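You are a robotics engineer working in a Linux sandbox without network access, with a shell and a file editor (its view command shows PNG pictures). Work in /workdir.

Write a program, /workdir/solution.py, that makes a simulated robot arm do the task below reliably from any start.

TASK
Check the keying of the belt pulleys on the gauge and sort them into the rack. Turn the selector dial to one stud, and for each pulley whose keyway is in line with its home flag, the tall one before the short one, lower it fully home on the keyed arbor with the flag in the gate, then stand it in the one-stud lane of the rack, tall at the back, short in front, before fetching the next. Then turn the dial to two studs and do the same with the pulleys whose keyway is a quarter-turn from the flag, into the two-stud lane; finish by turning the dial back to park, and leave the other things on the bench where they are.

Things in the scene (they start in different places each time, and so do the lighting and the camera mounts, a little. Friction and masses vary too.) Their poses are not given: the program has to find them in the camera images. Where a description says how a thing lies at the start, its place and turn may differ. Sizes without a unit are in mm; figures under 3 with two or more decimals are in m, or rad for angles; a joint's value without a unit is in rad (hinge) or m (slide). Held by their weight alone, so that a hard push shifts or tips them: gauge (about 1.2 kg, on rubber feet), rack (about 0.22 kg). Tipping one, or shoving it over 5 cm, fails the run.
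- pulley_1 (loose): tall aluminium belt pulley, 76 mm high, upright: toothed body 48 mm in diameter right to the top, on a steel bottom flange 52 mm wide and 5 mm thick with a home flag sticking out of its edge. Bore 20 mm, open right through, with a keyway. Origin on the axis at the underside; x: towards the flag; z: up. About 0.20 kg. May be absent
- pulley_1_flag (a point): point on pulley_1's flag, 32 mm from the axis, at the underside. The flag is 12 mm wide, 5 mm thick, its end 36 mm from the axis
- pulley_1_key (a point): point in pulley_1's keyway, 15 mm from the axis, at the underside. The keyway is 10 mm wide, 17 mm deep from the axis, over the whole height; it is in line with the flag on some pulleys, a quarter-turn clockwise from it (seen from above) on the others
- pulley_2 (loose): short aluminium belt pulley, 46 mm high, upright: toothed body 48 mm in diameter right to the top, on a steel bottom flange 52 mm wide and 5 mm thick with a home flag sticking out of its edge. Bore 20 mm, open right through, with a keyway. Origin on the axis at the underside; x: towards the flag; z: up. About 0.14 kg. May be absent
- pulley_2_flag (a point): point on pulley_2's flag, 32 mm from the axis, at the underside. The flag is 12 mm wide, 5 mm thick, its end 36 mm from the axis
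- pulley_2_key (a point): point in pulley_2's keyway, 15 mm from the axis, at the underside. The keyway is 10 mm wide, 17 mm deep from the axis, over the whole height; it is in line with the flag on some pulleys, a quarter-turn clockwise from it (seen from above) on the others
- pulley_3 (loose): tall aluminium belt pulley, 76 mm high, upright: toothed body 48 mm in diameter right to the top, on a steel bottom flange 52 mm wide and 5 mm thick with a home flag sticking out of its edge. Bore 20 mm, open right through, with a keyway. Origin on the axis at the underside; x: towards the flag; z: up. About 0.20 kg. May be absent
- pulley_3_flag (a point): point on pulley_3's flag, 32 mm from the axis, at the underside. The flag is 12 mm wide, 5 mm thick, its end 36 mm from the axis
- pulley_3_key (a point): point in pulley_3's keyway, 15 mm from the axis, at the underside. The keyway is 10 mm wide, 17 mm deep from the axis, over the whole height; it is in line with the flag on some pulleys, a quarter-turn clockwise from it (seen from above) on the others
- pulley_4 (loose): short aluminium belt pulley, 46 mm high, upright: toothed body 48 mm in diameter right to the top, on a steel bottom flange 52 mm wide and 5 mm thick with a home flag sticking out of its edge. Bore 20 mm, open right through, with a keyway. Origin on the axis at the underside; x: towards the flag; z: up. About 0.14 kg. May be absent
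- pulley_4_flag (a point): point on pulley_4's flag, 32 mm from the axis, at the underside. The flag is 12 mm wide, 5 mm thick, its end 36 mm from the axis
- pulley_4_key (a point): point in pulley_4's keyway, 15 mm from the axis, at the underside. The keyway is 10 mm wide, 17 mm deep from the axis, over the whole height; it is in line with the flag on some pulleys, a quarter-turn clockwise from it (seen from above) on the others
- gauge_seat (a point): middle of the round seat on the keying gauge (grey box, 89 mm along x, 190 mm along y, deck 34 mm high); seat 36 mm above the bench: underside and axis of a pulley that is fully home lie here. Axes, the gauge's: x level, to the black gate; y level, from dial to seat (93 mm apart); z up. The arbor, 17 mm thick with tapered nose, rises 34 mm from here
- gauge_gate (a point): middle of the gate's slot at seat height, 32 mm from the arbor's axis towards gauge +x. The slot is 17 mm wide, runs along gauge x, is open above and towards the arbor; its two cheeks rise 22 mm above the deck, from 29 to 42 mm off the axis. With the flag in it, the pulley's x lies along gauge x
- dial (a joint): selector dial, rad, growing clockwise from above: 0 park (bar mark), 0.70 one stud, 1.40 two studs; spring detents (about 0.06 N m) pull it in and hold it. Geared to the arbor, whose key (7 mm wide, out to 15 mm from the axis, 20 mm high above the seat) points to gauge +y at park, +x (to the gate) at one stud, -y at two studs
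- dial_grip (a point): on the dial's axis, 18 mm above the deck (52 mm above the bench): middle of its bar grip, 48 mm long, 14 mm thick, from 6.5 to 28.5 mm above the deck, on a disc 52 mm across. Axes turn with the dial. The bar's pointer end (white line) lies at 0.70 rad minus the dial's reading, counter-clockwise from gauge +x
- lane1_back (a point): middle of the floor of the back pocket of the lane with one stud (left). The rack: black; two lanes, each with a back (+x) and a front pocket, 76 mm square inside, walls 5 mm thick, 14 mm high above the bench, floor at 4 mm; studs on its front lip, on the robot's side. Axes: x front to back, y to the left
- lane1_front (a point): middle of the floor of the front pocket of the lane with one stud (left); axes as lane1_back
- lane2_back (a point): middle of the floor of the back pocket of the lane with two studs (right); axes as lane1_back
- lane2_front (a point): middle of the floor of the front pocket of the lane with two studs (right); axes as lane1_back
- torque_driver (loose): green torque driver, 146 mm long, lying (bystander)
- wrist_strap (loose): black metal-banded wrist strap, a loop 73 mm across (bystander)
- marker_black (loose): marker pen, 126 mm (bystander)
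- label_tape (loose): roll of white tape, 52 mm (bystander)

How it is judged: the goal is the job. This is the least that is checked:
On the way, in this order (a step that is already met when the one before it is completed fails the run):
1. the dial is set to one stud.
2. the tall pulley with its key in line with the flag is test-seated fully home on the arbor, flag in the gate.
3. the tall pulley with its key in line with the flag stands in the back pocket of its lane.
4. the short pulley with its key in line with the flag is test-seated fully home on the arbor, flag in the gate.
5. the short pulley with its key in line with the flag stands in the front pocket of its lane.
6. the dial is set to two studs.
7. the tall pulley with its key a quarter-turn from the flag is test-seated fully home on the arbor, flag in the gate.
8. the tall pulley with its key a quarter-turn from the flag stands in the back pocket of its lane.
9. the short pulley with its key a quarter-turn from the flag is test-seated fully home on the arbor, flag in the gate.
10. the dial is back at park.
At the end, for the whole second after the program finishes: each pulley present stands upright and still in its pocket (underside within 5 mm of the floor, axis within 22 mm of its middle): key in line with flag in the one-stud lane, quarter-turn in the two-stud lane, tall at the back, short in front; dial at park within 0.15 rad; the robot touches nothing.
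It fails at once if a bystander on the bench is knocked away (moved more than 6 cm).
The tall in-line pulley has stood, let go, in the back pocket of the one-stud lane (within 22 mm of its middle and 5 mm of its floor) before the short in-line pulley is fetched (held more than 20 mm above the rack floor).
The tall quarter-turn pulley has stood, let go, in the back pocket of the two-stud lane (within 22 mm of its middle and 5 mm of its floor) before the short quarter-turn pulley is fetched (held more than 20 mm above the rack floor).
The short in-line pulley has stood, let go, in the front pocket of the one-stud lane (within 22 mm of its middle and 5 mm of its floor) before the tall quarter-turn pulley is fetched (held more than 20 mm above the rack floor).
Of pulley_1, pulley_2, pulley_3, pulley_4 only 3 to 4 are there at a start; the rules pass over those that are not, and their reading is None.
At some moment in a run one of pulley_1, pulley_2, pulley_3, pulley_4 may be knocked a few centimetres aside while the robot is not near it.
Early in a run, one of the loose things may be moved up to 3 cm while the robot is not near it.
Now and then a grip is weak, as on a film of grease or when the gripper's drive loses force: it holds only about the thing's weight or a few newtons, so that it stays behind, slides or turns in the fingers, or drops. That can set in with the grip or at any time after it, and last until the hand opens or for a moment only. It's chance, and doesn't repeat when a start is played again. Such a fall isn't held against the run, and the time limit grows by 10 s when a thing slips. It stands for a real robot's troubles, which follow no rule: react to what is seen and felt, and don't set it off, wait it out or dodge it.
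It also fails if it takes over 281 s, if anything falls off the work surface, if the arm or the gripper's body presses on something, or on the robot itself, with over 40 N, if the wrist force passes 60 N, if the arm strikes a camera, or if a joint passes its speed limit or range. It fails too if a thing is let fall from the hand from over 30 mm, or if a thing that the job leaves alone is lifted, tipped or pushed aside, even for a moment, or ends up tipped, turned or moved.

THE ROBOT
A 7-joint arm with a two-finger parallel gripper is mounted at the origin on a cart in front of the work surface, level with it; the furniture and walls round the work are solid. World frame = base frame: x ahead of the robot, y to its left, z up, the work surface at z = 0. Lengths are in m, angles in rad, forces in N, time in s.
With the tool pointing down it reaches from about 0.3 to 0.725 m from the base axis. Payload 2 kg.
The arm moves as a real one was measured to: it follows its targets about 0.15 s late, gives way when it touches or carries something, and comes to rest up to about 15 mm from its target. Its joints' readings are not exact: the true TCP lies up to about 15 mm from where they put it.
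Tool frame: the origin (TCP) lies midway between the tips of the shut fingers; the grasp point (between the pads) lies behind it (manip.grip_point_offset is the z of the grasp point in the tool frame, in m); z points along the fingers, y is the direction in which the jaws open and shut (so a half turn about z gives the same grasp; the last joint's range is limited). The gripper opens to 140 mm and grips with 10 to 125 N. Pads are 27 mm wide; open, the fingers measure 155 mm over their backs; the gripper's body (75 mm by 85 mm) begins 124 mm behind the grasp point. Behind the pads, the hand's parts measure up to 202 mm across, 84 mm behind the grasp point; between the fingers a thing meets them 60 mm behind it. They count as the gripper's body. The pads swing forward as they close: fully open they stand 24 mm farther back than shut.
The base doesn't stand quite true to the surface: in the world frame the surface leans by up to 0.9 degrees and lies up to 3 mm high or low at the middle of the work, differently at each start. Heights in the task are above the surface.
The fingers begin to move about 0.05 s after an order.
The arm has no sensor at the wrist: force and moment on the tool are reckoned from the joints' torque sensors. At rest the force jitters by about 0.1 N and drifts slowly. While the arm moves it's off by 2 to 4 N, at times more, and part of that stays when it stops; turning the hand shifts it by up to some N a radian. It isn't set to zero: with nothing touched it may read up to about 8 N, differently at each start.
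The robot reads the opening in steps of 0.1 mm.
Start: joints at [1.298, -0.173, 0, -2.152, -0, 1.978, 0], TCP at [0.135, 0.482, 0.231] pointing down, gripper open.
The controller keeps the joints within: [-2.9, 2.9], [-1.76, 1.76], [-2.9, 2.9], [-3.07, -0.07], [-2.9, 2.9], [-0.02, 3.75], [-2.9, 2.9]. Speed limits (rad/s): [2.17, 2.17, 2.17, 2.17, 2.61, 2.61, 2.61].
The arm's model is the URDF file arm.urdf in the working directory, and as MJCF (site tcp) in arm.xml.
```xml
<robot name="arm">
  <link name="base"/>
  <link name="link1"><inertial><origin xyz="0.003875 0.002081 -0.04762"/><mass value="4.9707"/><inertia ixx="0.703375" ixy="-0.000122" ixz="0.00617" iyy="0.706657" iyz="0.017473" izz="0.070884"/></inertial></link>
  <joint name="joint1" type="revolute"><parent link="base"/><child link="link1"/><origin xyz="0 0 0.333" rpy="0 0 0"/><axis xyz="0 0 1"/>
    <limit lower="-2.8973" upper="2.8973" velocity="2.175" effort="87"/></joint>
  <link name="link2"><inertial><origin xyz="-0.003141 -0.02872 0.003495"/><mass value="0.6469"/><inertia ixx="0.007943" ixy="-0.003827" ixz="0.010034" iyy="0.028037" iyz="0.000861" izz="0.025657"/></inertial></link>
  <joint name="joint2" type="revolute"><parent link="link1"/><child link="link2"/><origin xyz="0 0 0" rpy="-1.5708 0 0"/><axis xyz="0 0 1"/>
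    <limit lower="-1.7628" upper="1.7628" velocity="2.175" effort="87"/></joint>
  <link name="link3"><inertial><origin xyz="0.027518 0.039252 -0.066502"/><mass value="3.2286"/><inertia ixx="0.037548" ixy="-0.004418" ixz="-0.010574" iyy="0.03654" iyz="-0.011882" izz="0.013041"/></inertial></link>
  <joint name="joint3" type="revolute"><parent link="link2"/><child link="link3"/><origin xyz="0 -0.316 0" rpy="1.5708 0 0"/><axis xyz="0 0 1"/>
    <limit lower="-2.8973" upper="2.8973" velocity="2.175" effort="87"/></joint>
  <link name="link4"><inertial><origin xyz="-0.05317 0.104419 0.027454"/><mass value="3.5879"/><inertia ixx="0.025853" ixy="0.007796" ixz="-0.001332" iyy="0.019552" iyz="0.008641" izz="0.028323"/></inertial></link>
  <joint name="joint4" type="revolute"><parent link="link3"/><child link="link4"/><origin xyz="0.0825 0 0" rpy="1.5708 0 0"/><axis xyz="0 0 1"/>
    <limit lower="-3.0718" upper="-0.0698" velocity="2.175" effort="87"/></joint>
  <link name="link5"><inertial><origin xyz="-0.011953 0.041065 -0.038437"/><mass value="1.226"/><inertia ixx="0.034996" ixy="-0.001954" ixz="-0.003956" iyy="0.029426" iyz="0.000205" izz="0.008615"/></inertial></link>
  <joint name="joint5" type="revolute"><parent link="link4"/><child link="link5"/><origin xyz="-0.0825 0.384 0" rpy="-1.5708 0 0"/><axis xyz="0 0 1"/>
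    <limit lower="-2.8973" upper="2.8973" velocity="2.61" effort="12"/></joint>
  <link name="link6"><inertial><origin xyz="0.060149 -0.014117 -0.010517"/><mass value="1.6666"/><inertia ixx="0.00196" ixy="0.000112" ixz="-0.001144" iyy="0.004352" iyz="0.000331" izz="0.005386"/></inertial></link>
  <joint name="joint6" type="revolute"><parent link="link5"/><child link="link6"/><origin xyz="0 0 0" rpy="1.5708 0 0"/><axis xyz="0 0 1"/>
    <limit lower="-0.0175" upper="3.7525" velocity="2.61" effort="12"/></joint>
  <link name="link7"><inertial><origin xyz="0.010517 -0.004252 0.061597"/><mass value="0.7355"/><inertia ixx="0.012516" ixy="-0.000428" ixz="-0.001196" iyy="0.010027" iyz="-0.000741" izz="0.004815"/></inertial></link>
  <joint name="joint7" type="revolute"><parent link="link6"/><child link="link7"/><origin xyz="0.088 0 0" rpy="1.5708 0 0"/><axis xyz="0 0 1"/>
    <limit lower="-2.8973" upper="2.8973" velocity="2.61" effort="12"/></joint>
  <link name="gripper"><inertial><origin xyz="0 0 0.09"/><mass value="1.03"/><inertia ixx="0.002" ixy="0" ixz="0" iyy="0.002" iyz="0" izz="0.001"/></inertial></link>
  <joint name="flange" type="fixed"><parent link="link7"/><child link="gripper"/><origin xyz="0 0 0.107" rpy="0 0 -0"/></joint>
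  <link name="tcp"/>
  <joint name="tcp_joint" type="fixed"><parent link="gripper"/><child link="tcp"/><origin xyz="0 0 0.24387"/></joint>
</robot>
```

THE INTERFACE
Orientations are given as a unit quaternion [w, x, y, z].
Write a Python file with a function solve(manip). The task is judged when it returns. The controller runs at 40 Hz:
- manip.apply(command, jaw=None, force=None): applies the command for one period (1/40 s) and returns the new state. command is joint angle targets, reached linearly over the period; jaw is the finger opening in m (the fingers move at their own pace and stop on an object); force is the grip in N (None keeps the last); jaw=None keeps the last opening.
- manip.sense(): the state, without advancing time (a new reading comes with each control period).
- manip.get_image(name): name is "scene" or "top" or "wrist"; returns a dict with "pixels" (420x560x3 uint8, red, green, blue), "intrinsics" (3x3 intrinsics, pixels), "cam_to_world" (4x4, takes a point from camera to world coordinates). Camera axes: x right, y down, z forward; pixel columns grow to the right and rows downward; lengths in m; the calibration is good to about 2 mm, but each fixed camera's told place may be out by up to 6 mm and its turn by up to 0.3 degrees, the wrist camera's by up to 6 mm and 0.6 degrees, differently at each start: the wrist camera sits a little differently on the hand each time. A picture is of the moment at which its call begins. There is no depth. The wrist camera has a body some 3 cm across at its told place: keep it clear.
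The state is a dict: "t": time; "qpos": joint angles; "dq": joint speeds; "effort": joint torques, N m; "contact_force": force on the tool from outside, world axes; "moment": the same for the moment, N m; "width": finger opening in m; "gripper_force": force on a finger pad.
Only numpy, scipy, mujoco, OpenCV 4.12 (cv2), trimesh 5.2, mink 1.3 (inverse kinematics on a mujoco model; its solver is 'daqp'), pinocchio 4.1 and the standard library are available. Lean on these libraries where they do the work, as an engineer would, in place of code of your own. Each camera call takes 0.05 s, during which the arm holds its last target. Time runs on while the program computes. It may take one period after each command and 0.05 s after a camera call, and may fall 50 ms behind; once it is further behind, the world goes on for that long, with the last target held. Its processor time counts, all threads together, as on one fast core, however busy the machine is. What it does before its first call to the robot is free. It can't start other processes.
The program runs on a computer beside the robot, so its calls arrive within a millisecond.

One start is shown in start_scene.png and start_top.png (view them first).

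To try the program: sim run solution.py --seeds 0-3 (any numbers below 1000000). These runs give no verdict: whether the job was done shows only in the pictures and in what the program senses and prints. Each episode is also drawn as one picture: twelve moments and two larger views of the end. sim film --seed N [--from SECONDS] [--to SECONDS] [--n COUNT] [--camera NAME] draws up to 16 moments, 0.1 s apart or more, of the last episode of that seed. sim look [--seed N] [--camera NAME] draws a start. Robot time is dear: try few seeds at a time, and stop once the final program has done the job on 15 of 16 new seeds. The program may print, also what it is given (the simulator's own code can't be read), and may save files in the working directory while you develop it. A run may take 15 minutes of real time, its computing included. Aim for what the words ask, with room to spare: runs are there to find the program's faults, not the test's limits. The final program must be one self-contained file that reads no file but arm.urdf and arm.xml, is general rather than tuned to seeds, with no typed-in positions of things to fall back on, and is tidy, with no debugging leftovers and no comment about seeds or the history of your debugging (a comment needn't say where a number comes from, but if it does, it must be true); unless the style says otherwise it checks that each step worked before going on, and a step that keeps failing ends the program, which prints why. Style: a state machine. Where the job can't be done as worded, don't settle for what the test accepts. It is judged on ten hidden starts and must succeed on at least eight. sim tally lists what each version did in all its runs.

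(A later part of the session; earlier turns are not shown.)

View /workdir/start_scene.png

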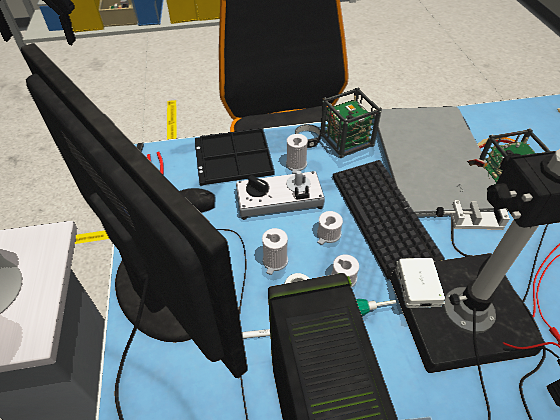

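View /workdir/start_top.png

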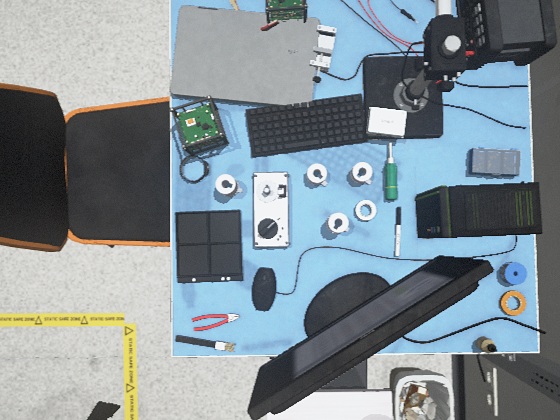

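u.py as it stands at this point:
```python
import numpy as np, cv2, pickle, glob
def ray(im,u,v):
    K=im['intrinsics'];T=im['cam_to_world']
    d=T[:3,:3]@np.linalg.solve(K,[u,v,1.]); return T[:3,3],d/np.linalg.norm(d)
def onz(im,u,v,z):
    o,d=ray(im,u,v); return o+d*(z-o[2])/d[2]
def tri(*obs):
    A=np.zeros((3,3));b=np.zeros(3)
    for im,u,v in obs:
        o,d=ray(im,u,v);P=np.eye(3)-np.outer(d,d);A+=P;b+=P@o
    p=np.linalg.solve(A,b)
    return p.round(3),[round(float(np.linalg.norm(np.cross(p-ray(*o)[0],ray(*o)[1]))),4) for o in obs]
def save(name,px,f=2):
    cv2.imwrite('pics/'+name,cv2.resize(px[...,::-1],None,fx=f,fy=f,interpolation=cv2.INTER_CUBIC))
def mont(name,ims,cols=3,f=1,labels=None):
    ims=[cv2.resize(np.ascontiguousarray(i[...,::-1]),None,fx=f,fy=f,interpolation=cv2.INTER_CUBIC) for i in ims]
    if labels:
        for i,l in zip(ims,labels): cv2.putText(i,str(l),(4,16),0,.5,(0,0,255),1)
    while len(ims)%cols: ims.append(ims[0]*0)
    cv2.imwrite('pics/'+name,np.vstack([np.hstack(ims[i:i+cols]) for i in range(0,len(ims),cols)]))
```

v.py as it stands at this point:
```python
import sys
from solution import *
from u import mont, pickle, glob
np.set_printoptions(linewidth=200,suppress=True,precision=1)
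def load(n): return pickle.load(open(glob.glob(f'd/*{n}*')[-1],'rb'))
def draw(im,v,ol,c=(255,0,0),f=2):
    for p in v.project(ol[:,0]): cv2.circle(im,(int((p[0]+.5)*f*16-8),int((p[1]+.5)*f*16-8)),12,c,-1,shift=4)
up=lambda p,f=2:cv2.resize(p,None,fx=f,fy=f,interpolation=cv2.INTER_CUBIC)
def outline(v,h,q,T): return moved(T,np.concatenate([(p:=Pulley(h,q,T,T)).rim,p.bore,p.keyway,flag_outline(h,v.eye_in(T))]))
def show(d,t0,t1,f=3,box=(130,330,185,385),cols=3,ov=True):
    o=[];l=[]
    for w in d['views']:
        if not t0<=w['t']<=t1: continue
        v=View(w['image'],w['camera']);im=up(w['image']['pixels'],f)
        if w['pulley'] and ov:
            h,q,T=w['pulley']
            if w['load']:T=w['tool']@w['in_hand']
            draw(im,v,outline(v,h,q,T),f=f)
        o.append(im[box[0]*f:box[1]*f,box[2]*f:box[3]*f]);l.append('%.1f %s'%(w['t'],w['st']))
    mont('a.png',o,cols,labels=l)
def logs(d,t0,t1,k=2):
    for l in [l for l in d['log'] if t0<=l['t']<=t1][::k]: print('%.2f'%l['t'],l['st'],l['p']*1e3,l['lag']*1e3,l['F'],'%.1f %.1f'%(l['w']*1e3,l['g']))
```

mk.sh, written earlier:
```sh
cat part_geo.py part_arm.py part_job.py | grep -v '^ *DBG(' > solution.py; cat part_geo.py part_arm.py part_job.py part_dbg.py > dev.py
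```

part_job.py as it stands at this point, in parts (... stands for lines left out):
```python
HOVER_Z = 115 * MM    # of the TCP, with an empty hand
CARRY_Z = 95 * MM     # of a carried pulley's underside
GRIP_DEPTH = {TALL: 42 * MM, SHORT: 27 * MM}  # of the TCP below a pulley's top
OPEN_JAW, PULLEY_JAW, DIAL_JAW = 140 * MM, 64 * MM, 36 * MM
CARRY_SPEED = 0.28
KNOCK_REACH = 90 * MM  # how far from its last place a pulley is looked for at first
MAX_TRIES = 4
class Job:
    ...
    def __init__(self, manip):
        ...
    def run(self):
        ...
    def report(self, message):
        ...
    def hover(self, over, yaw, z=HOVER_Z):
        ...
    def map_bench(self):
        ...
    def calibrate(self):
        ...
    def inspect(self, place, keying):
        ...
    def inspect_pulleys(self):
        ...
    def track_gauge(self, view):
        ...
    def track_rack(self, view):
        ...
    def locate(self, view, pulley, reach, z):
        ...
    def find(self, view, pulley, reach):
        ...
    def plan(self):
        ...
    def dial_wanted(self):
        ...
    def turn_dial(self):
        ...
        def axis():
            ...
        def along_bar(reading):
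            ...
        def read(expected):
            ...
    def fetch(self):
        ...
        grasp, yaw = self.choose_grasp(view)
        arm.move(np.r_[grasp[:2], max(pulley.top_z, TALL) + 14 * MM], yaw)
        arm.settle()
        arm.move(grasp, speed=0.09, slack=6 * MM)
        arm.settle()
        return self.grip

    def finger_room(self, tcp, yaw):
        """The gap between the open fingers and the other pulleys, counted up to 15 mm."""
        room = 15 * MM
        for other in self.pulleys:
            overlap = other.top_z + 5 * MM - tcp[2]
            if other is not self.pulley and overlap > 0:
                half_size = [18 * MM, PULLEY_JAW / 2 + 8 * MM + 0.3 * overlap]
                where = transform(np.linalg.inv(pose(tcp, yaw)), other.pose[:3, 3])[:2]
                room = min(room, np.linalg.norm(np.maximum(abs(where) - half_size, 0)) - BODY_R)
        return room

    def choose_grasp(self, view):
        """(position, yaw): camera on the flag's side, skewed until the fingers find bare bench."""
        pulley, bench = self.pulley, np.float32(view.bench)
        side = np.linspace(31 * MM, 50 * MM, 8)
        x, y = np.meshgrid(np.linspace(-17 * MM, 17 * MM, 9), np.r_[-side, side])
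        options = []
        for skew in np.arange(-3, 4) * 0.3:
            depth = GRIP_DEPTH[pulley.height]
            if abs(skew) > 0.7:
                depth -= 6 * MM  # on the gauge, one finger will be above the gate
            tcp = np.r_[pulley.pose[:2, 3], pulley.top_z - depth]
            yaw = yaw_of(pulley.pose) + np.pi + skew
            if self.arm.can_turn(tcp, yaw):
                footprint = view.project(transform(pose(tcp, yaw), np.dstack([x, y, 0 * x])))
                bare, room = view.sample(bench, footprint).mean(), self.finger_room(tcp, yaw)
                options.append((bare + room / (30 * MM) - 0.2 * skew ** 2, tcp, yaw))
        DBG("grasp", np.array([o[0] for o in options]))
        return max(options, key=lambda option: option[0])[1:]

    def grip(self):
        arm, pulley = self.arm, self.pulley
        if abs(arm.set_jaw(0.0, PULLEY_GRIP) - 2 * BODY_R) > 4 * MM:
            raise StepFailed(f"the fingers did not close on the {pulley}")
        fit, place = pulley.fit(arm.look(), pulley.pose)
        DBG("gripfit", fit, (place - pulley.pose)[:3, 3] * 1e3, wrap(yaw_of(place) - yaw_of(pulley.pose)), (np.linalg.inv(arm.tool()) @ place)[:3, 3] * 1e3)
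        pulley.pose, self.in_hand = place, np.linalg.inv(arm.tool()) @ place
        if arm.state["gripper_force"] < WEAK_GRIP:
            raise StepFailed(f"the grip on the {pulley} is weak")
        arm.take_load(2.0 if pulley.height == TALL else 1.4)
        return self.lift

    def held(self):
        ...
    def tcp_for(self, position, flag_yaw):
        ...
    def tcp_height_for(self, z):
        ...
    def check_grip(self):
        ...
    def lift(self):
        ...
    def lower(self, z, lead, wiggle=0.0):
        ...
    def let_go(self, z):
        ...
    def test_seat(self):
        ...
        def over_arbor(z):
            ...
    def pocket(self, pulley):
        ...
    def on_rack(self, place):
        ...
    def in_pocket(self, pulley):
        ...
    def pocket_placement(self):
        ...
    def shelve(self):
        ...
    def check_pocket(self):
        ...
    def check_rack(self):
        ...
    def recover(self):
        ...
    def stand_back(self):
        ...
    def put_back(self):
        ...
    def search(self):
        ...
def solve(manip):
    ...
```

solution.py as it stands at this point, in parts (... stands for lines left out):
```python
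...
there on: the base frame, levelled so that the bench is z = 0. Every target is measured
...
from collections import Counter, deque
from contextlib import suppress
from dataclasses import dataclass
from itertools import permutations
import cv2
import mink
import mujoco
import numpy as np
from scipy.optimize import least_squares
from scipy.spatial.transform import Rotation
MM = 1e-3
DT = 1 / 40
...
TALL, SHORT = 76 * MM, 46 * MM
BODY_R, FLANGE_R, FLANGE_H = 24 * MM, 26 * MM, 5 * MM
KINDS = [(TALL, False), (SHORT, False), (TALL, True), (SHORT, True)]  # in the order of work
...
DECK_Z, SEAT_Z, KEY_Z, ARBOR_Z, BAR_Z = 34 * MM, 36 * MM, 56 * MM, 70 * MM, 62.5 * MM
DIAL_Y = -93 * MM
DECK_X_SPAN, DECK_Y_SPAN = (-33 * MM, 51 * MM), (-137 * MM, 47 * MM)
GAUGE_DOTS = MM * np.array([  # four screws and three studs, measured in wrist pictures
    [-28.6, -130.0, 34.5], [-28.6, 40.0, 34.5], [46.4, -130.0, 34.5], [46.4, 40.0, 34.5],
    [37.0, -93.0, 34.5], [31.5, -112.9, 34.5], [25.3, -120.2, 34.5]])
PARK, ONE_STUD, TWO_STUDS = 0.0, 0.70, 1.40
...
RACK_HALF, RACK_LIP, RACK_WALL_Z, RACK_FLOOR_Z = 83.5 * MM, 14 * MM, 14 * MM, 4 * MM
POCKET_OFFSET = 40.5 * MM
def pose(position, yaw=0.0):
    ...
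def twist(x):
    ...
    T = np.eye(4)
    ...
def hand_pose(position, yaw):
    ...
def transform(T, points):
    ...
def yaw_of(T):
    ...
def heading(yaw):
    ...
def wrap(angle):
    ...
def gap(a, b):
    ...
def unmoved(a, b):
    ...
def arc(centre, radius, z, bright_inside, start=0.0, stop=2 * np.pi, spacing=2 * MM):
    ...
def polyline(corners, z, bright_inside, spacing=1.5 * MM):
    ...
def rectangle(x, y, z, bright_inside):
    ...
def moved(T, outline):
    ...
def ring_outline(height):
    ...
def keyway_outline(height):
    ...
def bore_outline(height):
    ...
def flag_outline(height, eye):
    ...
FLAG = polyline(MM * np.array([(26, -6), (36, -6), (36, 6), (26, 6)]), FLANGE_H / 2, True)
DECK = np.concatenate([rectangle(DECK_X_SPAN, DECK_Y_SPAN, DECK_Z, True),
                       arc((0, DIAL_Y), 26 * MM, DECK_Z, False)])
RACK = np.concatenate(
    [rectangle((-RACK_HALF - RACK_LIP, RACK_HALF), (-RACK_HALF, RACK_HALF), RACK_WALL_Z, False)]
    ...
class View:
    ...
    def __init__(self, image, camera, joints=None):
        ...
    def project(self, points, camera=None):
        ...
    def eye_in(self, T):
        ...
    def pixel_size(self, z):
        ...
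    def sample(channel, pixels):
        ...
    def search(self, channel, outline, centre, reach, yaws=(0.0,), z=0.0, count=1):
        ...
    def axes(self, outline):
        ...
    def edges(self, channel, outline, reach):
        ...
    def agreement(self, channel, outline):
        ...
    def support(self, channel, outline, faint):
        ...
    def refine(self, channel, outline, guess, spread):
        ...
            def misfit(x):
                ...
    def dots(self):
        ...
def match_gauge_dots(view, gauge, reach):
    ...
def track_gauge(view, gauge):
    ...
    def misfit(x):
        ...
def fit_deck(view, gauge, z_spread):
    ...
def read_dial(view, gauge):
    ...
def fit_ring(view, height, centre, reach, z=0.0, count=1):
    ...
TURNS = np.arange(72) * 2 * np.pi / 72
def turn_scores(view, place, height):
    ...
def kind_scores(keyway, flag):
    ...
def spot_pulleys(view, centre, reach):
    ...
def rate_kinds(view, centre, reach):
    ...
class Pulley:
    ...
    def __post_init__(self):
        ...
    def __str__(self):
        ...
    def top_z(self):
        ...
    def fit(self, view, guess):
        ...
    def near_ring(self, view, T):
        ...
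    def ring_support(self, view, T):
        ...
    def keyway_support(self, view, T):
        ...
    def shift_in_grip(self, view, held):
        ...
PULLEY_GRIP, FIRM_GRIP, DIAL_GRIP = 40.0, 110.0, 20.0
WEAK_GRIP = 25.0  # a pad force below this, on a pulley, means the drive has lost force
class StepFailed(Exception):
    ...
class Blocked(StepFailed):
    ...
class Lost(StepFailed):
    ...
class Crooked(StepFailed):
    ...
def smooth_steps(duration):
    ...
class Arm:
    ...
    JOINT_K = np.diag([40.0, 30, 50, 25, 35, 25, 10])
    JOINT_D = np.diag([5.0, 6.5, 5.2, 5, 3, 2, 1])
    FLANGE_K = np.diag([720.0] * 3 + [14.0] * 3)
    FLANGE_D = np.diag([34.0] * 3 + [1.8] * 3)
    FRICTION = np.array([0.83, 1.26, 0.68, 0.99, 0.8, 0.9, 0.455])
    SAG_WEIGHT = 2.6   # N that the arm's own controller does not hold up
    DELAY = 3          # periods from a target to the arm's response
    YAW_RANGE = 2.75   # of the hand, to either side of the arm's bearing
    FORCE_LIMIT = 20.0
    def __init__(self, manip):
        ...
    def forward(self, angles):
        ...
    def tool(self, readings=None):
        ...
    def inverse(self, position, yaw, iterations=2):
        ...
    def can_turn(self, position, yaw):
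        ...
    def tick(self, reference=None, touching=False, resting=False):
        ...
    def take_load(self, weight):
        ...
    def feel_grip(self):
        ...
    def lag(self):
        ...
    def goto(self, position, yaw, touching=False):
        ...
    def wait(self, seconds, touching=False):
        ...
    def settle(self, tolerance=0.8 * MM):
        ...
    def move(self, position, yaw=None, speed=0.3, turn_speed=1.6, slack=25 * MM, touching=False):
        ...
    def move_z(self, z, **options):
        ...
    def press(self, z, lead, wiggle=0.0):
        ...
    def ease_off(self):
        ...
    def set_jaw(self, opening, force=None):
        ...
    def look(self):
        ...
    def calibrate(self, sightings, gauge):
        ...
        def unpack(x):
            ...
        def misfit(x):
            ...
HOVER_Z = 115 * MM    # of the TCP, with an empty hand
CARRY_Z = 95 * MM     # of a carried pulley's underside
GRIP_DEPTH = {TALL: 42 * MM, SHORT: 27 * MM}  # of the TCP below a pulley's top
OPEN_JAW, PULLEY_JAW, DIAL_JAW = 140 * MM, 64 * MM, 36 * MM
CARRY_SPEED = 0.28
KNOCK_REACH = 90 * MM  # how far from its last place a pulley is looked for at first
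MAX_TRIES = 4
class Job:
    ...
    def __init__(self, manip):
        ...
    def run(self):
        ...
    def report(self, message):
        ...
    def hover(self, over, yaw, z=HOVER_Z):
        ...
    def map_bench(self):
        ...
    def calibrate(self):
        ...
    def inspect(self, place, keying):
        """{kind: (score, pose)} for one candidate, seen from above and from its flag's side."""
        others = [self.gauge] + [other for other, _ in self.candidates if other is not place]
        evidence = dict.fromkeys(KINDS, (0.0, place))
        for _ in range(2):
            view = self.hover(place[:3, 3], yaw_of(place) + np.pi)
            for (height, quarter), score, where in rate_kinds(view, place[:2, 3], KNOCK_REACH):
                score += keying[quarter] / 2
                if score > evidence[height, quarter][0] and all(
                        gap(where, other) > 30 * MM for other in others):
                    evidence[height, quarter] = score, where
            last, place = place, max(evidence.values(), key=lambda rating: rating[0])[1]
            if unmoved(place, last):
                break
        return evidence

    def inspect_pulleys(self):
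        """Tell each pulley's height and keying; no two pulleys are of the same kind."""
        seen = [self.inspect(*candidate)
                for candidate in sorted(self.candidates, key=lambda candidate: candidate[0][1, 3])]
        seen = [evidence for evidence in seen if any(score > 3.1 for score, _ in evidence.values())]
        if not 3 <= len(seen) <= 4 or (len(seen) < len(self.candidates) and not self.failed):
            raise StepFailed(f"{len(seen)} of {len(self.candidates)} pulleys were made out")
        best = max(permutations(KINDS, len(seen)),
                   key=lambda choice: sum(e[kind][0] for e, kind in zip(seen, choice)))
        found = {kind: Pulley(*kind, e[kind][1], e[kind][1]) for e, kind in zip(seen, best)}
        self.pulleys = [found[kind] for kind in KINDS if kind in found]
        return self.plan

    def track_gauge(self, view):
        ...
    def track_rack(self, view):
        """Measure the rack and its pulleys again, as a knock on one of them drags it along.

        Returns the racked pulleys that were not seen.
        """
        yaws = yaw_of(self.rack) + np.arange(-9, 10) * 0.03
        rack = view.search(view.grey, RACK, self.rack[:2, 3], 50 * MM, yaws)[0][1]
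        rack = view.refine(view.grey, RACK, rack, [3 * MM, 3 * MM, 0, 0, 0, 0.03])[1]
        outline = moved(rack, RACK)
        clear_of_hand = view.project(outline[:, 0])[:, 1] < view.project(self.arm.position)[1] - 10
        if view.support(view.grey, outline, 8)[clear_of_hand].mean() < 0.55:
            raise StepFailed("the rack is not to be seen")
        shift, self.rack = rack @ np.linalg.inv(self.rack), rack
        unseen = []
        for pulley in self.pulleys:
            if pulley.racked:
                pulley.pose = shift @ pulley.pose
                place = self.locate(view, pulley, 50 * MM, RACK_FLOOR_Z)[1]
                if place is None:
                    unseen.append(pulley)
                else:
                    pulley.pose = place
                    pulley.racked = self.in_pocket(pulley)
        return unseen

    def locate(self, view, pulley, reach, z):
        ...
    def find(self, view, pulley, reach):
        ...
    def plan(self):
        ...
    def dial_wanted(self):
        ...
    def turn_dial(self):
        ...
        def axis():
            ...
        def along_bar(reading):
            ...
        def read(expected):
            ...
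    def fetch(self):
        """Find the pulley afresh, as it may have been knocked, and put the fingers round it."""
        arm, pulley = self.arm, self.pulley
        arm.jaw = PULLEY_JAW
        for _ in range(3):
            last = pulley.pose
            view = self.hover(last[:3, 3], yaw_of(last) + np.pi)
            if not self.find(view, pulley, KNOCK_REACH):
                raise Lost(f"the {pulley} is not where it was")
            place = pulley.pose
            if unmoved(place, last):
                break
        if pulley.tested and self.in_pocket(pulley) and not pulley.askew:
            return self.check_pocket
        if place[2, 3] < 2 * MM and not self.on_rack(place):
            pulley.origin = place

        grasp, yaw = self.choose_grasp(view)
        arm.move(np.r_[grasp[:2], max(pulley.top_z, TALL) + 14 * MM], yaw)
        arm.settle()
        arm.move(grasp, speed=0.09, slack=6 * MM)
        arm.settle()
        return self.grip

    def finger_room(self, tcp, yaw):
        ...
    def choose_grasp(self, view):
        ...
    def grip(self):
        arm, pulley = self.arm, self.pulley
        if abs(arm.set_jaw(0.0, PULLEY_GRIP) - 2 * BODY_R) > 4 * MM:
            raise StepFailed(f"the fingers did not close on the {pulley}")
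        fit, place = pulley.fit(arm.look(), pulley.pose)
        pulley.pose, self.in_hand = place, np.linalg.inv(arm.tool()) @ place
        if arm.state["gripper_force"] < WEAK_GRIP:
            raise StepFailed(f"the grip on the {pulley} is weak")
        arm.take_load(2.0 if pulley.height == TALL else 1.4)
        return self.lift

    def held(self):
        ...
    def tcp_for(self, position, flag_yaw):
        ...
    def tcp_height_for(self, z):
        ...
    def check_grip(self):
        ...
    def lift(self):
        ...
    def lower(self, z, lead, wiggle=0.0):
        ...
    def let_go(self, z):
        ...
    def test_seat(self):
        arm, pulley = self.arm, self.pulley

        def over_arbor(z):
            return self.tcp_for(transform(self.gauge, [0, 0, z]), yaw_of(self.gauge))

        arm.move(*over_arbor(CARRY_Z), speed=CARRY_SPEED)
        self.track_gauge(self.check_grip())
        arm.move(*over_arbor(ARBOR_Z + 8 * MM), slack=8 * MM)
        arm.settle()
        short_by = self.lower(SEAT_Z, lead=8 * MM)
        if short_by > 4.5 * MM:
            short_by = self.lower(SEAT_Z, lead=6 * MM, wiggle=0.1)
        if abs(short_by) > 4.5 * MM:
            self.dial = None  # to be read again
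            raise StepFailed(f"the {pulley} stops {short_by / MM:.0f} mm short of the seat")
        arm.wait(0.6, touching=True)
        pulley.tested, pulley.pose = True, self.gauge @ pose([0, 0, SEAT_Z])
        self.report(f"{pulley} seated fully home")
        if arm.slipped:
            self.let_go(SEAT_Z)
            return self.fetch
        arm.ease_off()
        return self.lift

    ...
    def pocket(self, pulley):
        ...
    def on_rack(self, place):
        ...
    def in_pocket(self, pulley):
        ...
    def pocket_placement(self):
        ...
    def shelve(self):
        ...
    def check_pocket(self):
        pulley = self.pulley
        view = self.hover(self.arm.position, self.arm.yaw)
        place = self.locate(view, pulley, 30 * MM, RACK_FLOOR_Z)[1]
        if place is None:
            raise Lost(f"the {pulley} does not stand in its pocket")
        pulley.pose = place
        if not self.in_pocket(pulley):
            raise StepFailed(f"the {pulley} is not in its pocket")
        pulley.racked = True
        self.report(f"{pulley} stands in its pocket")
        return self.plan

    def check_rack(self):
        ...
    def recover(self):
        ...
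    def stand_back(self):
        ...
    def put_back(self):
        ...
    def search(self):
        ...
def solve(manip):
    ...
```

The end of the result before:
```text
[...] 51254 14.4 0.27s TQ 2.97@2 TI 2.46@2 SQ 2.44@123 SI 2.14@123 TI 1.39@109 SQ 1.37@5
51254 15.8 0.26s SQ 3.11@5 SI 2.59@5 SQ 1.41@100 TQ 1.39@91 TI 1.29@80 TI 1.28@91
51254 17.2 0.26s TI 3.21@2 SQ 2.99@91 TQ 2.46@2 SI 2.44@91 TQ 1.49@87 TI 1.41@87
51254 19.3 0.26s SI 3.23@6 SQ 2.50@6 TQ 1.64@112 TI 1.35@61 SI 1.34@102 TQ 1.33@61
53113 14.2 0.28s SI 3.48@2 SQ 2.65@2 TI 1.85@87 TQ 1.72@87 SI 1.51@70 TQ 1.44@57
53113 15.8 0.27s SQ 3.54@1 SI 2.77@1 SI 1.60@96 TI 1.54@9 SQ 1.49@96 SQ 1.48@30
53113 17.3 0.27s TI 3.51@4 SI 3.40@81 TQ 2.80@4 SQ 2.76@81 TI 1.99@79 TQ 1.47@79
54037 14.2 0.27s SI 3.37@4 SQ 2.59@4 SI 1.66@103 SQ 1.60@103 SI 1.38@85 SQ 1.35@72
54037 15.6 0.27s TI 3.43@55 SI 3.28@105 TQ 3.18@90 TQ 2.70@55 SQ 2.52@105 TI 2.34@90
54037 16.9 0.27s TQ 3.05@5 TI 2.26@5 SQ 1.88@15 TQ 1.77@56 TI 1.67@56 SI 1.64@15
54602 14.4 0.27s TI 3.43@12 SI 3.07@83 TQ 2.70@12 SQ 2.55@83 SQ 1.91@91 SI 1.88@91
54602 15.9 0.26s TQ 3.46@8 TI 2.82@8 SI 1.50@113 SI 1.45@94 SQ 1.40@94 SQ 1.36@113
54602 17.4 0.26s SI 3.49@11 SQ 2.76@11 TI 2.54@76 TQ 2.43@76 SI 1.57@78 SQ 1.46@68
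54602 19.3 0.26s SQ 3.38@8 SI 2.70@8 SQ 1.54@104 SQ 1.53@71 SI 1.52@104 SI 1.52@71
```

```bash
cd /workdir && python - <<'E'
s=open('part_job.py').read()
a=s.index("    def finger_room(self, tcp, yaw):")
b=s.index("    def grip(self):")
s=s[:a]+'''    def finger_room(self, tcp, yaw):
        """The gap between the open fingers and the other pulleys or the gauge, up to 15 mm."""
        posts = np.array(  # x, y, top, radius
            [np.r_[other.pose[:2, 3], other.top_z, BODY_R]
             for other in self.pulleys if other is not self.pulley]
            + [np.r_[point, 3 * MM] for point in transform(self.gauge, DECK[:, 0])])
        x, y, z = transform(np.linalg.inv(pose(tcp, yaw)), posts[:, :3]).T
        overlap = z + 5 * MM
        outside = [abs(x) - 18 * MM, abs(y) - (PULLEY_JAW / 2 + 8 * MM + 0.3 * overlap)]
        room = np.linalg.norm(np.maximum(outside, 0), axis=0) - posts[:, 3]
        return room[overlap > 0].min(initial=15 * MM)

    def choose_grasp(self, view):
        """(position, yaw): camera on the flag's side, skewed until the fingers find bare bench."""
        pulley, bench = self.pulley, np.float32(view.bench)
        side = np.linspace(31 * MM, 50 * MM, 8)
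        x, y = np.meshgrid(np.linspace(-17 * MM, 17 * MM, 9), np.r_[-side, side])
        options = []
        for skew in np.arange(-5, 6) * 0.3:
            depth = GRIP_DEPTH[pulley.height]
            if abs(skew) > 0.7:
                depth -= 6 * MM  # on the gauge, one finger will be above the gate
            tcp = np.r_[pulley.pose[:2, 3], pulley.top_z - depth]
            yaw = yaw_of(pulley.pose) + np.pi + skew
            if (self.arm.can_turn(tcp, yaw)
                    and self.arm.can_turn(self.gauge[:3, 3], yaw_of(self.gauge) + np.pi + skew)):
                footprint = view.project(transform(pose(tcp, yaw), np.dstack([x, y, 0 * x])))
                bare, room = view.sample(bench, footprint).mean(), self.finger_room(tcp, yaw)
                DBG("opt", skew, bare, room * 1e3)
                options.append((bare + room / (30 * MM) - 0.2 * skew ** 2, tcp, yaw))
        return max(options, key=lambda option: option[0])[1:]

'''+s[b:]
open('part_job.py','w').write(s)
E
sh mk.sh
cat > t12.py <<'E'
import dev
from dev import *
from u import mont, pickle, glob
from v import up
rec=[]
dev.DBG=lambda *a: rec.append(a[1:]) if a[0]=='opt' else None
class M:
    def sense(self): return dict(qpos=np.array([1.298,-.173,0,-2.152,0,1.978,0]),t=0)
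o=[];l=[]
for f in sorted(glob.glob('d/r_*')):
    d=pickle.load(open(f,'rb'));V=d['views']
    for w,n in zip(V,V[1:]):
        if w['st']=='fetch' and n['st']=='grip':
            j=Job(M());j.gauge=w['gauge'];j.pulleys=[Pulley(h,q,T,T) for h,q,T in n['pulleys']]
            j.pulley=next(p for p in j.pulleys if (p.height,p.quarter)==n['pulley'][:2])
            v=View(w['image'],w['camera']);rec.clear();tcp,yaw=j.choose_grasp(v)
            sk=wrap(yaw-yaw_of(j.pulley.pose)-np.pi);old=wrap(yaw_of(n['tool'])-yaw_of(j.pulley.pose)-np.pi)
            print(f[4:9],'%5.1f z%2.0f old %+.1f new %+.1f |'%(w['t'],j.pulley.pose[2,3]*1e3,old,sk),' '.join('%+.1f:%.2f/%.0f'%r for r in rec))
E
python t12.py
```

```text
50877  28.9 z 0 old +0.0 new +0.0 | -1.5:0.78/15 -1.2:0.80/15 -0.9:0.90/15 -0.6:0.89/15 -0.3:0.95/15 +0.0:0.94/15 +0.3:0.95/15 +0.6:0.89/15 +0.9:0.90/15 +1.2:0.80/15
50877  49.9 z 0 old -0.3 new -0.3 | -1.5:0.93/15 -1.2:0.93/15 -0.9:1.00/15 -0.6:0.99/15 -0.3:1.00/15 +0.0:0.98/15 +0.3:0.99/15 +1.2:0.93/15
50877  79.1 z 0 old -0.0 new +0.0 | -1.5:0.78/15 -1.2:0.79/15 -0.9:0.89/15 -0.6:0.89/15 -0.3:0.94/15 +0.0:0.94/15 +0.3:0.95/15 +0.6:0.90/15 +0.9:0.89/15 +1.2:0.78/15
50877 100.0 z 0 old -0.3 new -0.3 | -1.5:0.91/15 -1.2:0.93/15 -0.9:0.99/15 -0.6:0.98/15 -0.3:1.00/15 +0.0:0.98/15 +0.3:0.97/15 +0.6:0.86/15 +0.9:0.81/15
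51254  28.5 z 0 old +0.0 new +0.0 | -1.5:0.77/15 -1.2:0.79/15 -0.9:0.91/15 -0.6:0.90/15 -0.3:0.96/15 +0.0:0.96/15 +0.3:0.96/15 +0.6:0.89/15 +0.9:0.91/15
51254  47.1 z 0 old -0.0 new +0.0 | -1.5:0.92/15 -1.2:0.93/15 -0.9:0.99/15 -0.6:0.99/15 -0.3:1.00/15 +0.0:1.00/15 +0.3:1.00/15 +0.6:0.98/15
51254  75.7 z 0 old +0.0 new +0.0 | -1.5:0.79/15 -1.2:0.79/15 -0.9:0.90/15 -0.6:0.90/15 -0.3:0.95/15 +0.0:0.95/15 +0.3:0.96/15 +0.6:0.91/15 +0.9:0.91/15 +1.2:0.81/15
51254  97.5 z 0 old +0.3 new +0.3 | -1.5:0.45/-3 -1.2:0.45/-3 -0.9:0.50/-3 -0.6:0.57/-3 -0.3:0.74/-3 +0.0:0.88/-3 +0.3:1.00/6 +0.6:0.99/3 +0.9:0.82/-3 +1.2:0.60/-3
53113  39.7 z 0 old +0.3 new +0.3 | -1.5:0.71/15 -1.2:0.59/15 -0.9:0.65/15 -0.6:0.73/3 -0.3:0.87/7 +0.0:0.94/15 +0.3:0.96/15 +0.6:0.91/15
53113  59.8 z 0 old +0.0 new +0.0 | -1.5:0.93/15 -1.2:0.93/15 -0.9:0.99/15 -0.6:0.99/15 -0.3:1.00/15 +0.0:1.00/15 +0.3:1.00/15 +0.6:1.00/15
53113  88.5 z 0 old -0.0 new +0.0 | -1.5:0.93/15 -1.2:0.93/15 -0.9:0.99/15 -0.6:0.99/15 -0.3:1.00/15 +0.0:1.00/15 +0.3:1.00/15 +0.6:1.00/15 +0.9:0.99/15 +1.2:0.94/15
54602  28.3 z 0 old -0.0 new +0.0 | -1.5:0.50/4 -1.2:0.48/6 -0.9:0.69/2 -0.6:0.83/6 -0.3:0.97/15 +0.0:0.97/15 +0.3:0.96/15 +0.6:0.91/15 +0.9:0.89/15 +1.2:0.70/7
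54602  34.0 z 0 old +0.0 new +0.0 | -1.5:0.50/4 -1.2:0.48/6 -0.9:0.70/2 -0.6:0.84/6 -0.3:0.96/15 +0.0:0.99/15 +0.3:0.97/15 +0.6:0.91/15 +0.9:0.89/15 +1.2:0.69/7
54602  54.4 z 0 old +0.0 new -0.3 | -1.5:0.93/11 -1.2:0.94/15 -0.9:1.00/15 -0.6:0.99/15 -0.3:1.00/15 +0.0:1.00/14 +0.3:1.00/8
54602  82.6 z 0 old +0.0 new +0.0 | -1.5:0.78/15 -1.2:0.80/15 -0.9:0.91/15 -0.6:0.91/15 -0.3:0.96/15 +0.0:0.99/15 +0.3:0.97/15 +0.6:0.93/15 +0.9:0.90/15
54602 102.6 z 0 old -0.0 new +0.0 | -1.5:0.93/15 -1.2:0.93/15 -0.9:1.00/15 -0.6:0.99/15 -0.3:1.00/15 +0.0:0.99/15 +0.3:1.00/15 +0.6:0.99/15 +0.9:0.99/15
54602 114.6 z36 old -0.9 new +0.9 | -1.5:0.47/15 -1.2:0.47/15 -0.9:0.40/15 -0.6:0.25/15 -0.3:0.17/15 +0.0:0.12/15 +0.3:0.13/15 +0.6:0.22/15 +0.9:0.40/15 +1.2:0.47/15
```

```bash
cd /workdir && python - <<'E'
s=open('part_job.py').read()
s=s.replace('''        self.pulleys = [found[kind] for kind in KINDS if kind in found]
''','''        self.pulleys = [found[kind] for kind in KINDS if kind in found]
        self.report("found: " + ", ".join(map(str, self.pulleys)))
''')
s=s.replace('''            if unmoved(place, last):
                break
        if pulley.tested''','''            if unmoved(place, last):
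                break
            self.report(f"the {pulley} has moved {gap(place, last) / MM:.0f} mm")
        if pulley.tested''')
s=s.replace('''        if arm.slipped:
            self.let_go(SEAT_Z)
''','''        if arm.slipped:
            self.report(f"letting go of the {pulley} on the arbor, to grip it afresh")
            self.let_go(SEAT_Z)
''')
s=s.replace('''        arm, pulley = self.arm, self.pulley
        with suppress(Crooked):
''','''        arm, pulley = self.arm, self.pulley
        self.report(f"putting the {pulley} down, to grip it afresh")
        with suppress(Crooked):
''')
s=s.replace('''                    pulley.pose = place
                    pulley.racked = self.in_pocket(pulley)''','''                    pulley.pose = place
                    pulley.racked = self.in_pocket(pulley)''')
open('part_job.py','w').write(s)
E
sh mk.sh; awk 'length>100{print FILENAME": "FNR": "length}' solution.py; diff solution_v10.py solution.py; sim run solution.py --seeds 111
```

```text
82a83,87
> def unmoved(a, b):
>     """Whether two poses are so alike that a look aimed at one serves for the other."""
>     return gap(a, b) < 12 * MM and abs(wrap(yaw_of(a) - yaw_of(b))) < 0.4
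> 
> 
363a369,394
> def spot_pulleys(view, centre, reach):
>     """(pose, score of each keying) of what looks like a pulley from too far to tell heights."""
>     height = (TALL + SHORT) / 2
>     keyed_bore = np.concatenate([bore_outline(height), keyway_outline(height)])
>     face = np.concatenate([arc((0, 0), BODY_R, height, True), keyed_bore])
>     for score, place in view.search(view.metal, ring_outline(height), centre, reach, count=8):
>         if score < 0.6:
>             break
>         place = view.search(view.metal, face, place[:2, 3], 8 * MM, TURNS[::3])[0][1]
>         place = view.refine(view.metal, face, place, [3 * MM, 3 * MM, 0, 0, 0, 0.1])[1]
>         keyway, flag = turn_scores(view, place, height)
>         # The roll of tape has a wider bore and no keyway.
>         if view.agreement(view.metal, moved(place, keyed_bore)) + keyway.max() > 1.33:
>             scores = kind_scores(keyway, flag)
>             yield pose(place[:3, 3], TURNS[scores.max(0).argmax()]), scores.max(1)
> 
> 
> def rate_kinds(view, centre, reach):
>     """(kind, score, pose) for each way of reading the top faces near `centre`."""
>     for height in (TALL, SHORT):
>         for fit, place in fit_ring(view, height, centre, reach, count=4):
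>             for quarter, scores in enumerate(kind_scores(*turn_scores(view, place, height))):
>                 turn = TURNS[scores.argmax()]
>                 yield (height, quarter), 2 * fit + scores.max(), pose(place[:3, 3], turn)
> 
> 
743,751c774,775
<         self.candidates = []
<         height = (TALL + SHORT) / 2
<         ring = ring_outline(height)
<         for score, place in view.search(view.metal, ring, centre, reach, count=8):
<             if score > 0.7:
<                 fit, place = view.refine(view.metal, ring, place, [3 * MM, 3 * MM, 0, 0, 0, 0])
<                 keyway, flag = turn_scores(view, place, height)
<                 if fit + keyway.max() > 1.3:  # the roll of tape has a wider bore and no keyway
<                     self.candidates.append((place, kind_scores(keyway, flag)))
---
>         self.candidates = [(place, keying) for place, keying in spot_pulleys(view, centre, reach)
>                            if gap(place, self.gauge) > 40 * MM]  # the seat looks like a pulley
773a798,813
>     def inspect(self, place, keying):
>         """{kind: (score, pose)} for one candidate, seen from above and from its flag's side."""
>         others = [self.gauge] + [other for other, _ in self.candidates if other is not place]
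>         evidence = dict.fromkeys(KINDS, (0.0, place))
>         for _ in range(2):
>             view = self.hover(place[:3, 3], yaw_of(place) + np.pi)
>             for (height, quarter), score, where in rate_kinds(view, place[:2, 3], KNOCK_REACH):
>                 score += keying[quarter] / 2
>                 if score > evidence[height, quarter][0] and all(
>                         gap(where, other) > 30 * MM for other in others):
>                     evidence[height, quarter] = score, where
>             last, place = place, max(evidence.values(), key=lambda rating: rating[0])[1]
>             if unmoved(place, last):
>                 break
>         return evidence
> 
775,791c815,818
<         """Tell each pulley's height and keying from above it."""
<         seen = []
<         for place, overhead in sorted(self.candidates, key=lambda candidate: candidate[0][1, 3]):
<             view = self.hover(place[:3, 3], TURNS[overhead.max(0).argmax()] + np.pi)
<             others = [other for other, _ in self.candidates if other is not place]
<             evidence = {}
<             for height in (TALL, SHORT):
<                 for fit, top in fit_ring(view, height, place[:2, 3], KNOCK_REACH, count=3):
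<                     if any(gap(top, other) < 30 * MM for other in others):
<                         continue
<                     for quarter, scores in enumerate(kind_scores(*turn_scores(view, top, height))):
<                         score = 2 * fit + scores.max() + overhead[quarter].max() / 2
<                         if score > evidence.get((height, quarter), (0, None))[0]:
<                             turn = TURNS[scores.argmax()]
<                             evidence[height, quarter] = score, pose(top[:3, 3], turn)
<             if len(evidence) == len(KINDS) and max(e[0] for e in evidence.values()) > 3.2:
<                 seen.append(evidence)
---
>         """Tell each pulley's height and keying; no two pulleys are of the same kind."""
>         seen = [self.inspect(*candidate)
>                 for candidate in sorted(self.candidates, key=lambda candidate: candidate[0][1, 3])]
>         seen = [evidence for evidence in seen if any(score > 3.1 for score, _ in evidence.values())]
797a825
>         self.report("found: " + ", ".join(map(str, self.pulleys)))
932c960
<             if gap(place, last) < 12 * MM and abs(wrap(yaw_of(place) - yaw_of(last))) < 0.4:
---
>             if unmoved(place, last):
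933a962
>             self.report(f"the {pulley} has moved {gap(place, last) / MM:.0f} mm")
947,955c976,985
<         """The gap between the open fingers and the other pulleys, counted up to 15 mm."""
<         room = 15 * MM
<         for other in self.pulleys:
<             overlap = other.top_z + 5 * MM - tcp[2]
<             if other is not self.pulley and overlap > 0:
<                 half_size = [18 * MM, PULLEY_JAW / 2 + 8 * MM + 0.3 * overlap]
<                 where = transform(np.linalg.inv(pose(tcp, yaw)), other.pose[:3, 3])[:2]
<                 room = min(room, np.linalg.norm(np.maximum(abs(where) - half_size, 0)) - BODY_R)
<         return room
---
>         """The gap between the open fingers and the other pulleys or the gauge, up to 15 mm."""
>         posts = np.array(  # x, y, top, radius
>             [np.r_[other.pose[:2, 3], other.top_z, BODY_R]
>              for other in self.pulleys if other is not self.pulley]
>             + [np.r_[point, 3 * MM] for point in transform(self.gauge, DECK[:, 0])])
>         x, y, z = transform(np.linalg.inv(pose(tcp, yaw)), posts[:, :3]).T
>         overlap = z + 5 * MM
>         outside = [abs(x) - 18 * MM, abs(y) - (PULLEY_JAW / 2 + 8 * MM + 0.3 * overlap)]
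>         room = np.linalg.norm(np.maximum(outside, 0), axis=0) - posts[:, 3]
>         return room[overlap > 0].min(initial=15 * MM)
963c993
<         for skew in np.arange(-3, 4) * 0.3:
---
>         for skew in np.arange(-5, 6) * 0.3:
969c999,1000
<             if self.arm.can_turn(tcp, yaw):
---
>             if (self.arm.can_turn(tcp, yaw)
>                     and self.arm.can_turn(self.gauge[:3, 3], yaw_of(self.gauge) + np.pi + skew)):
1053a1085
>             self.report(f"letting go of the {pulley} on the arbor, to grip it afresh")
1154a1187
>         self.report(f"putting the {pulley} down, to grip it afresh")
seed 111: ran (116.02 s, 2.92 s of it while the program computed)
  peaks (forces smoothed over 0.04 s; joint_speed as a share of its limit): {'wrist_N': 8.97, 'joint_speed': 0.69}
  printed:
      18.7 s  found: tall in-line pulley, short in-line pulley, tall quarter-turn pulley
      26.3 s  dial set to 0.70 (reads 0.70)
      32.4 s  the tall in-line pulley has slid -2 mm and turned +0.15 rad in the fingers
      32.4 s  putting the tall in-line pulley down, to grip it afresh
      46.7 s  tall in-line pulley seated fully home
      54.9 s  tall in-line pulley stands in its pocket
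      67.8 s  short in-line pulley seated fully home
      77.2 s  short in-line pulley stands in its pocket
      84.5 s  dial set to 1.40 (reads 1.39)
      95.1 s  tall quarter-turn pulley seated fully home
     104.5 s  tall quarter-turn pulley stands in its pocket
     112.8 s  dial set to 0.00 (reads 0.01)
     114.4 s  done: 3 pulleys tested and racked, dial at park
seed 111 drawn, picture: /workdir/pics/film_34_111.png
1 run
```

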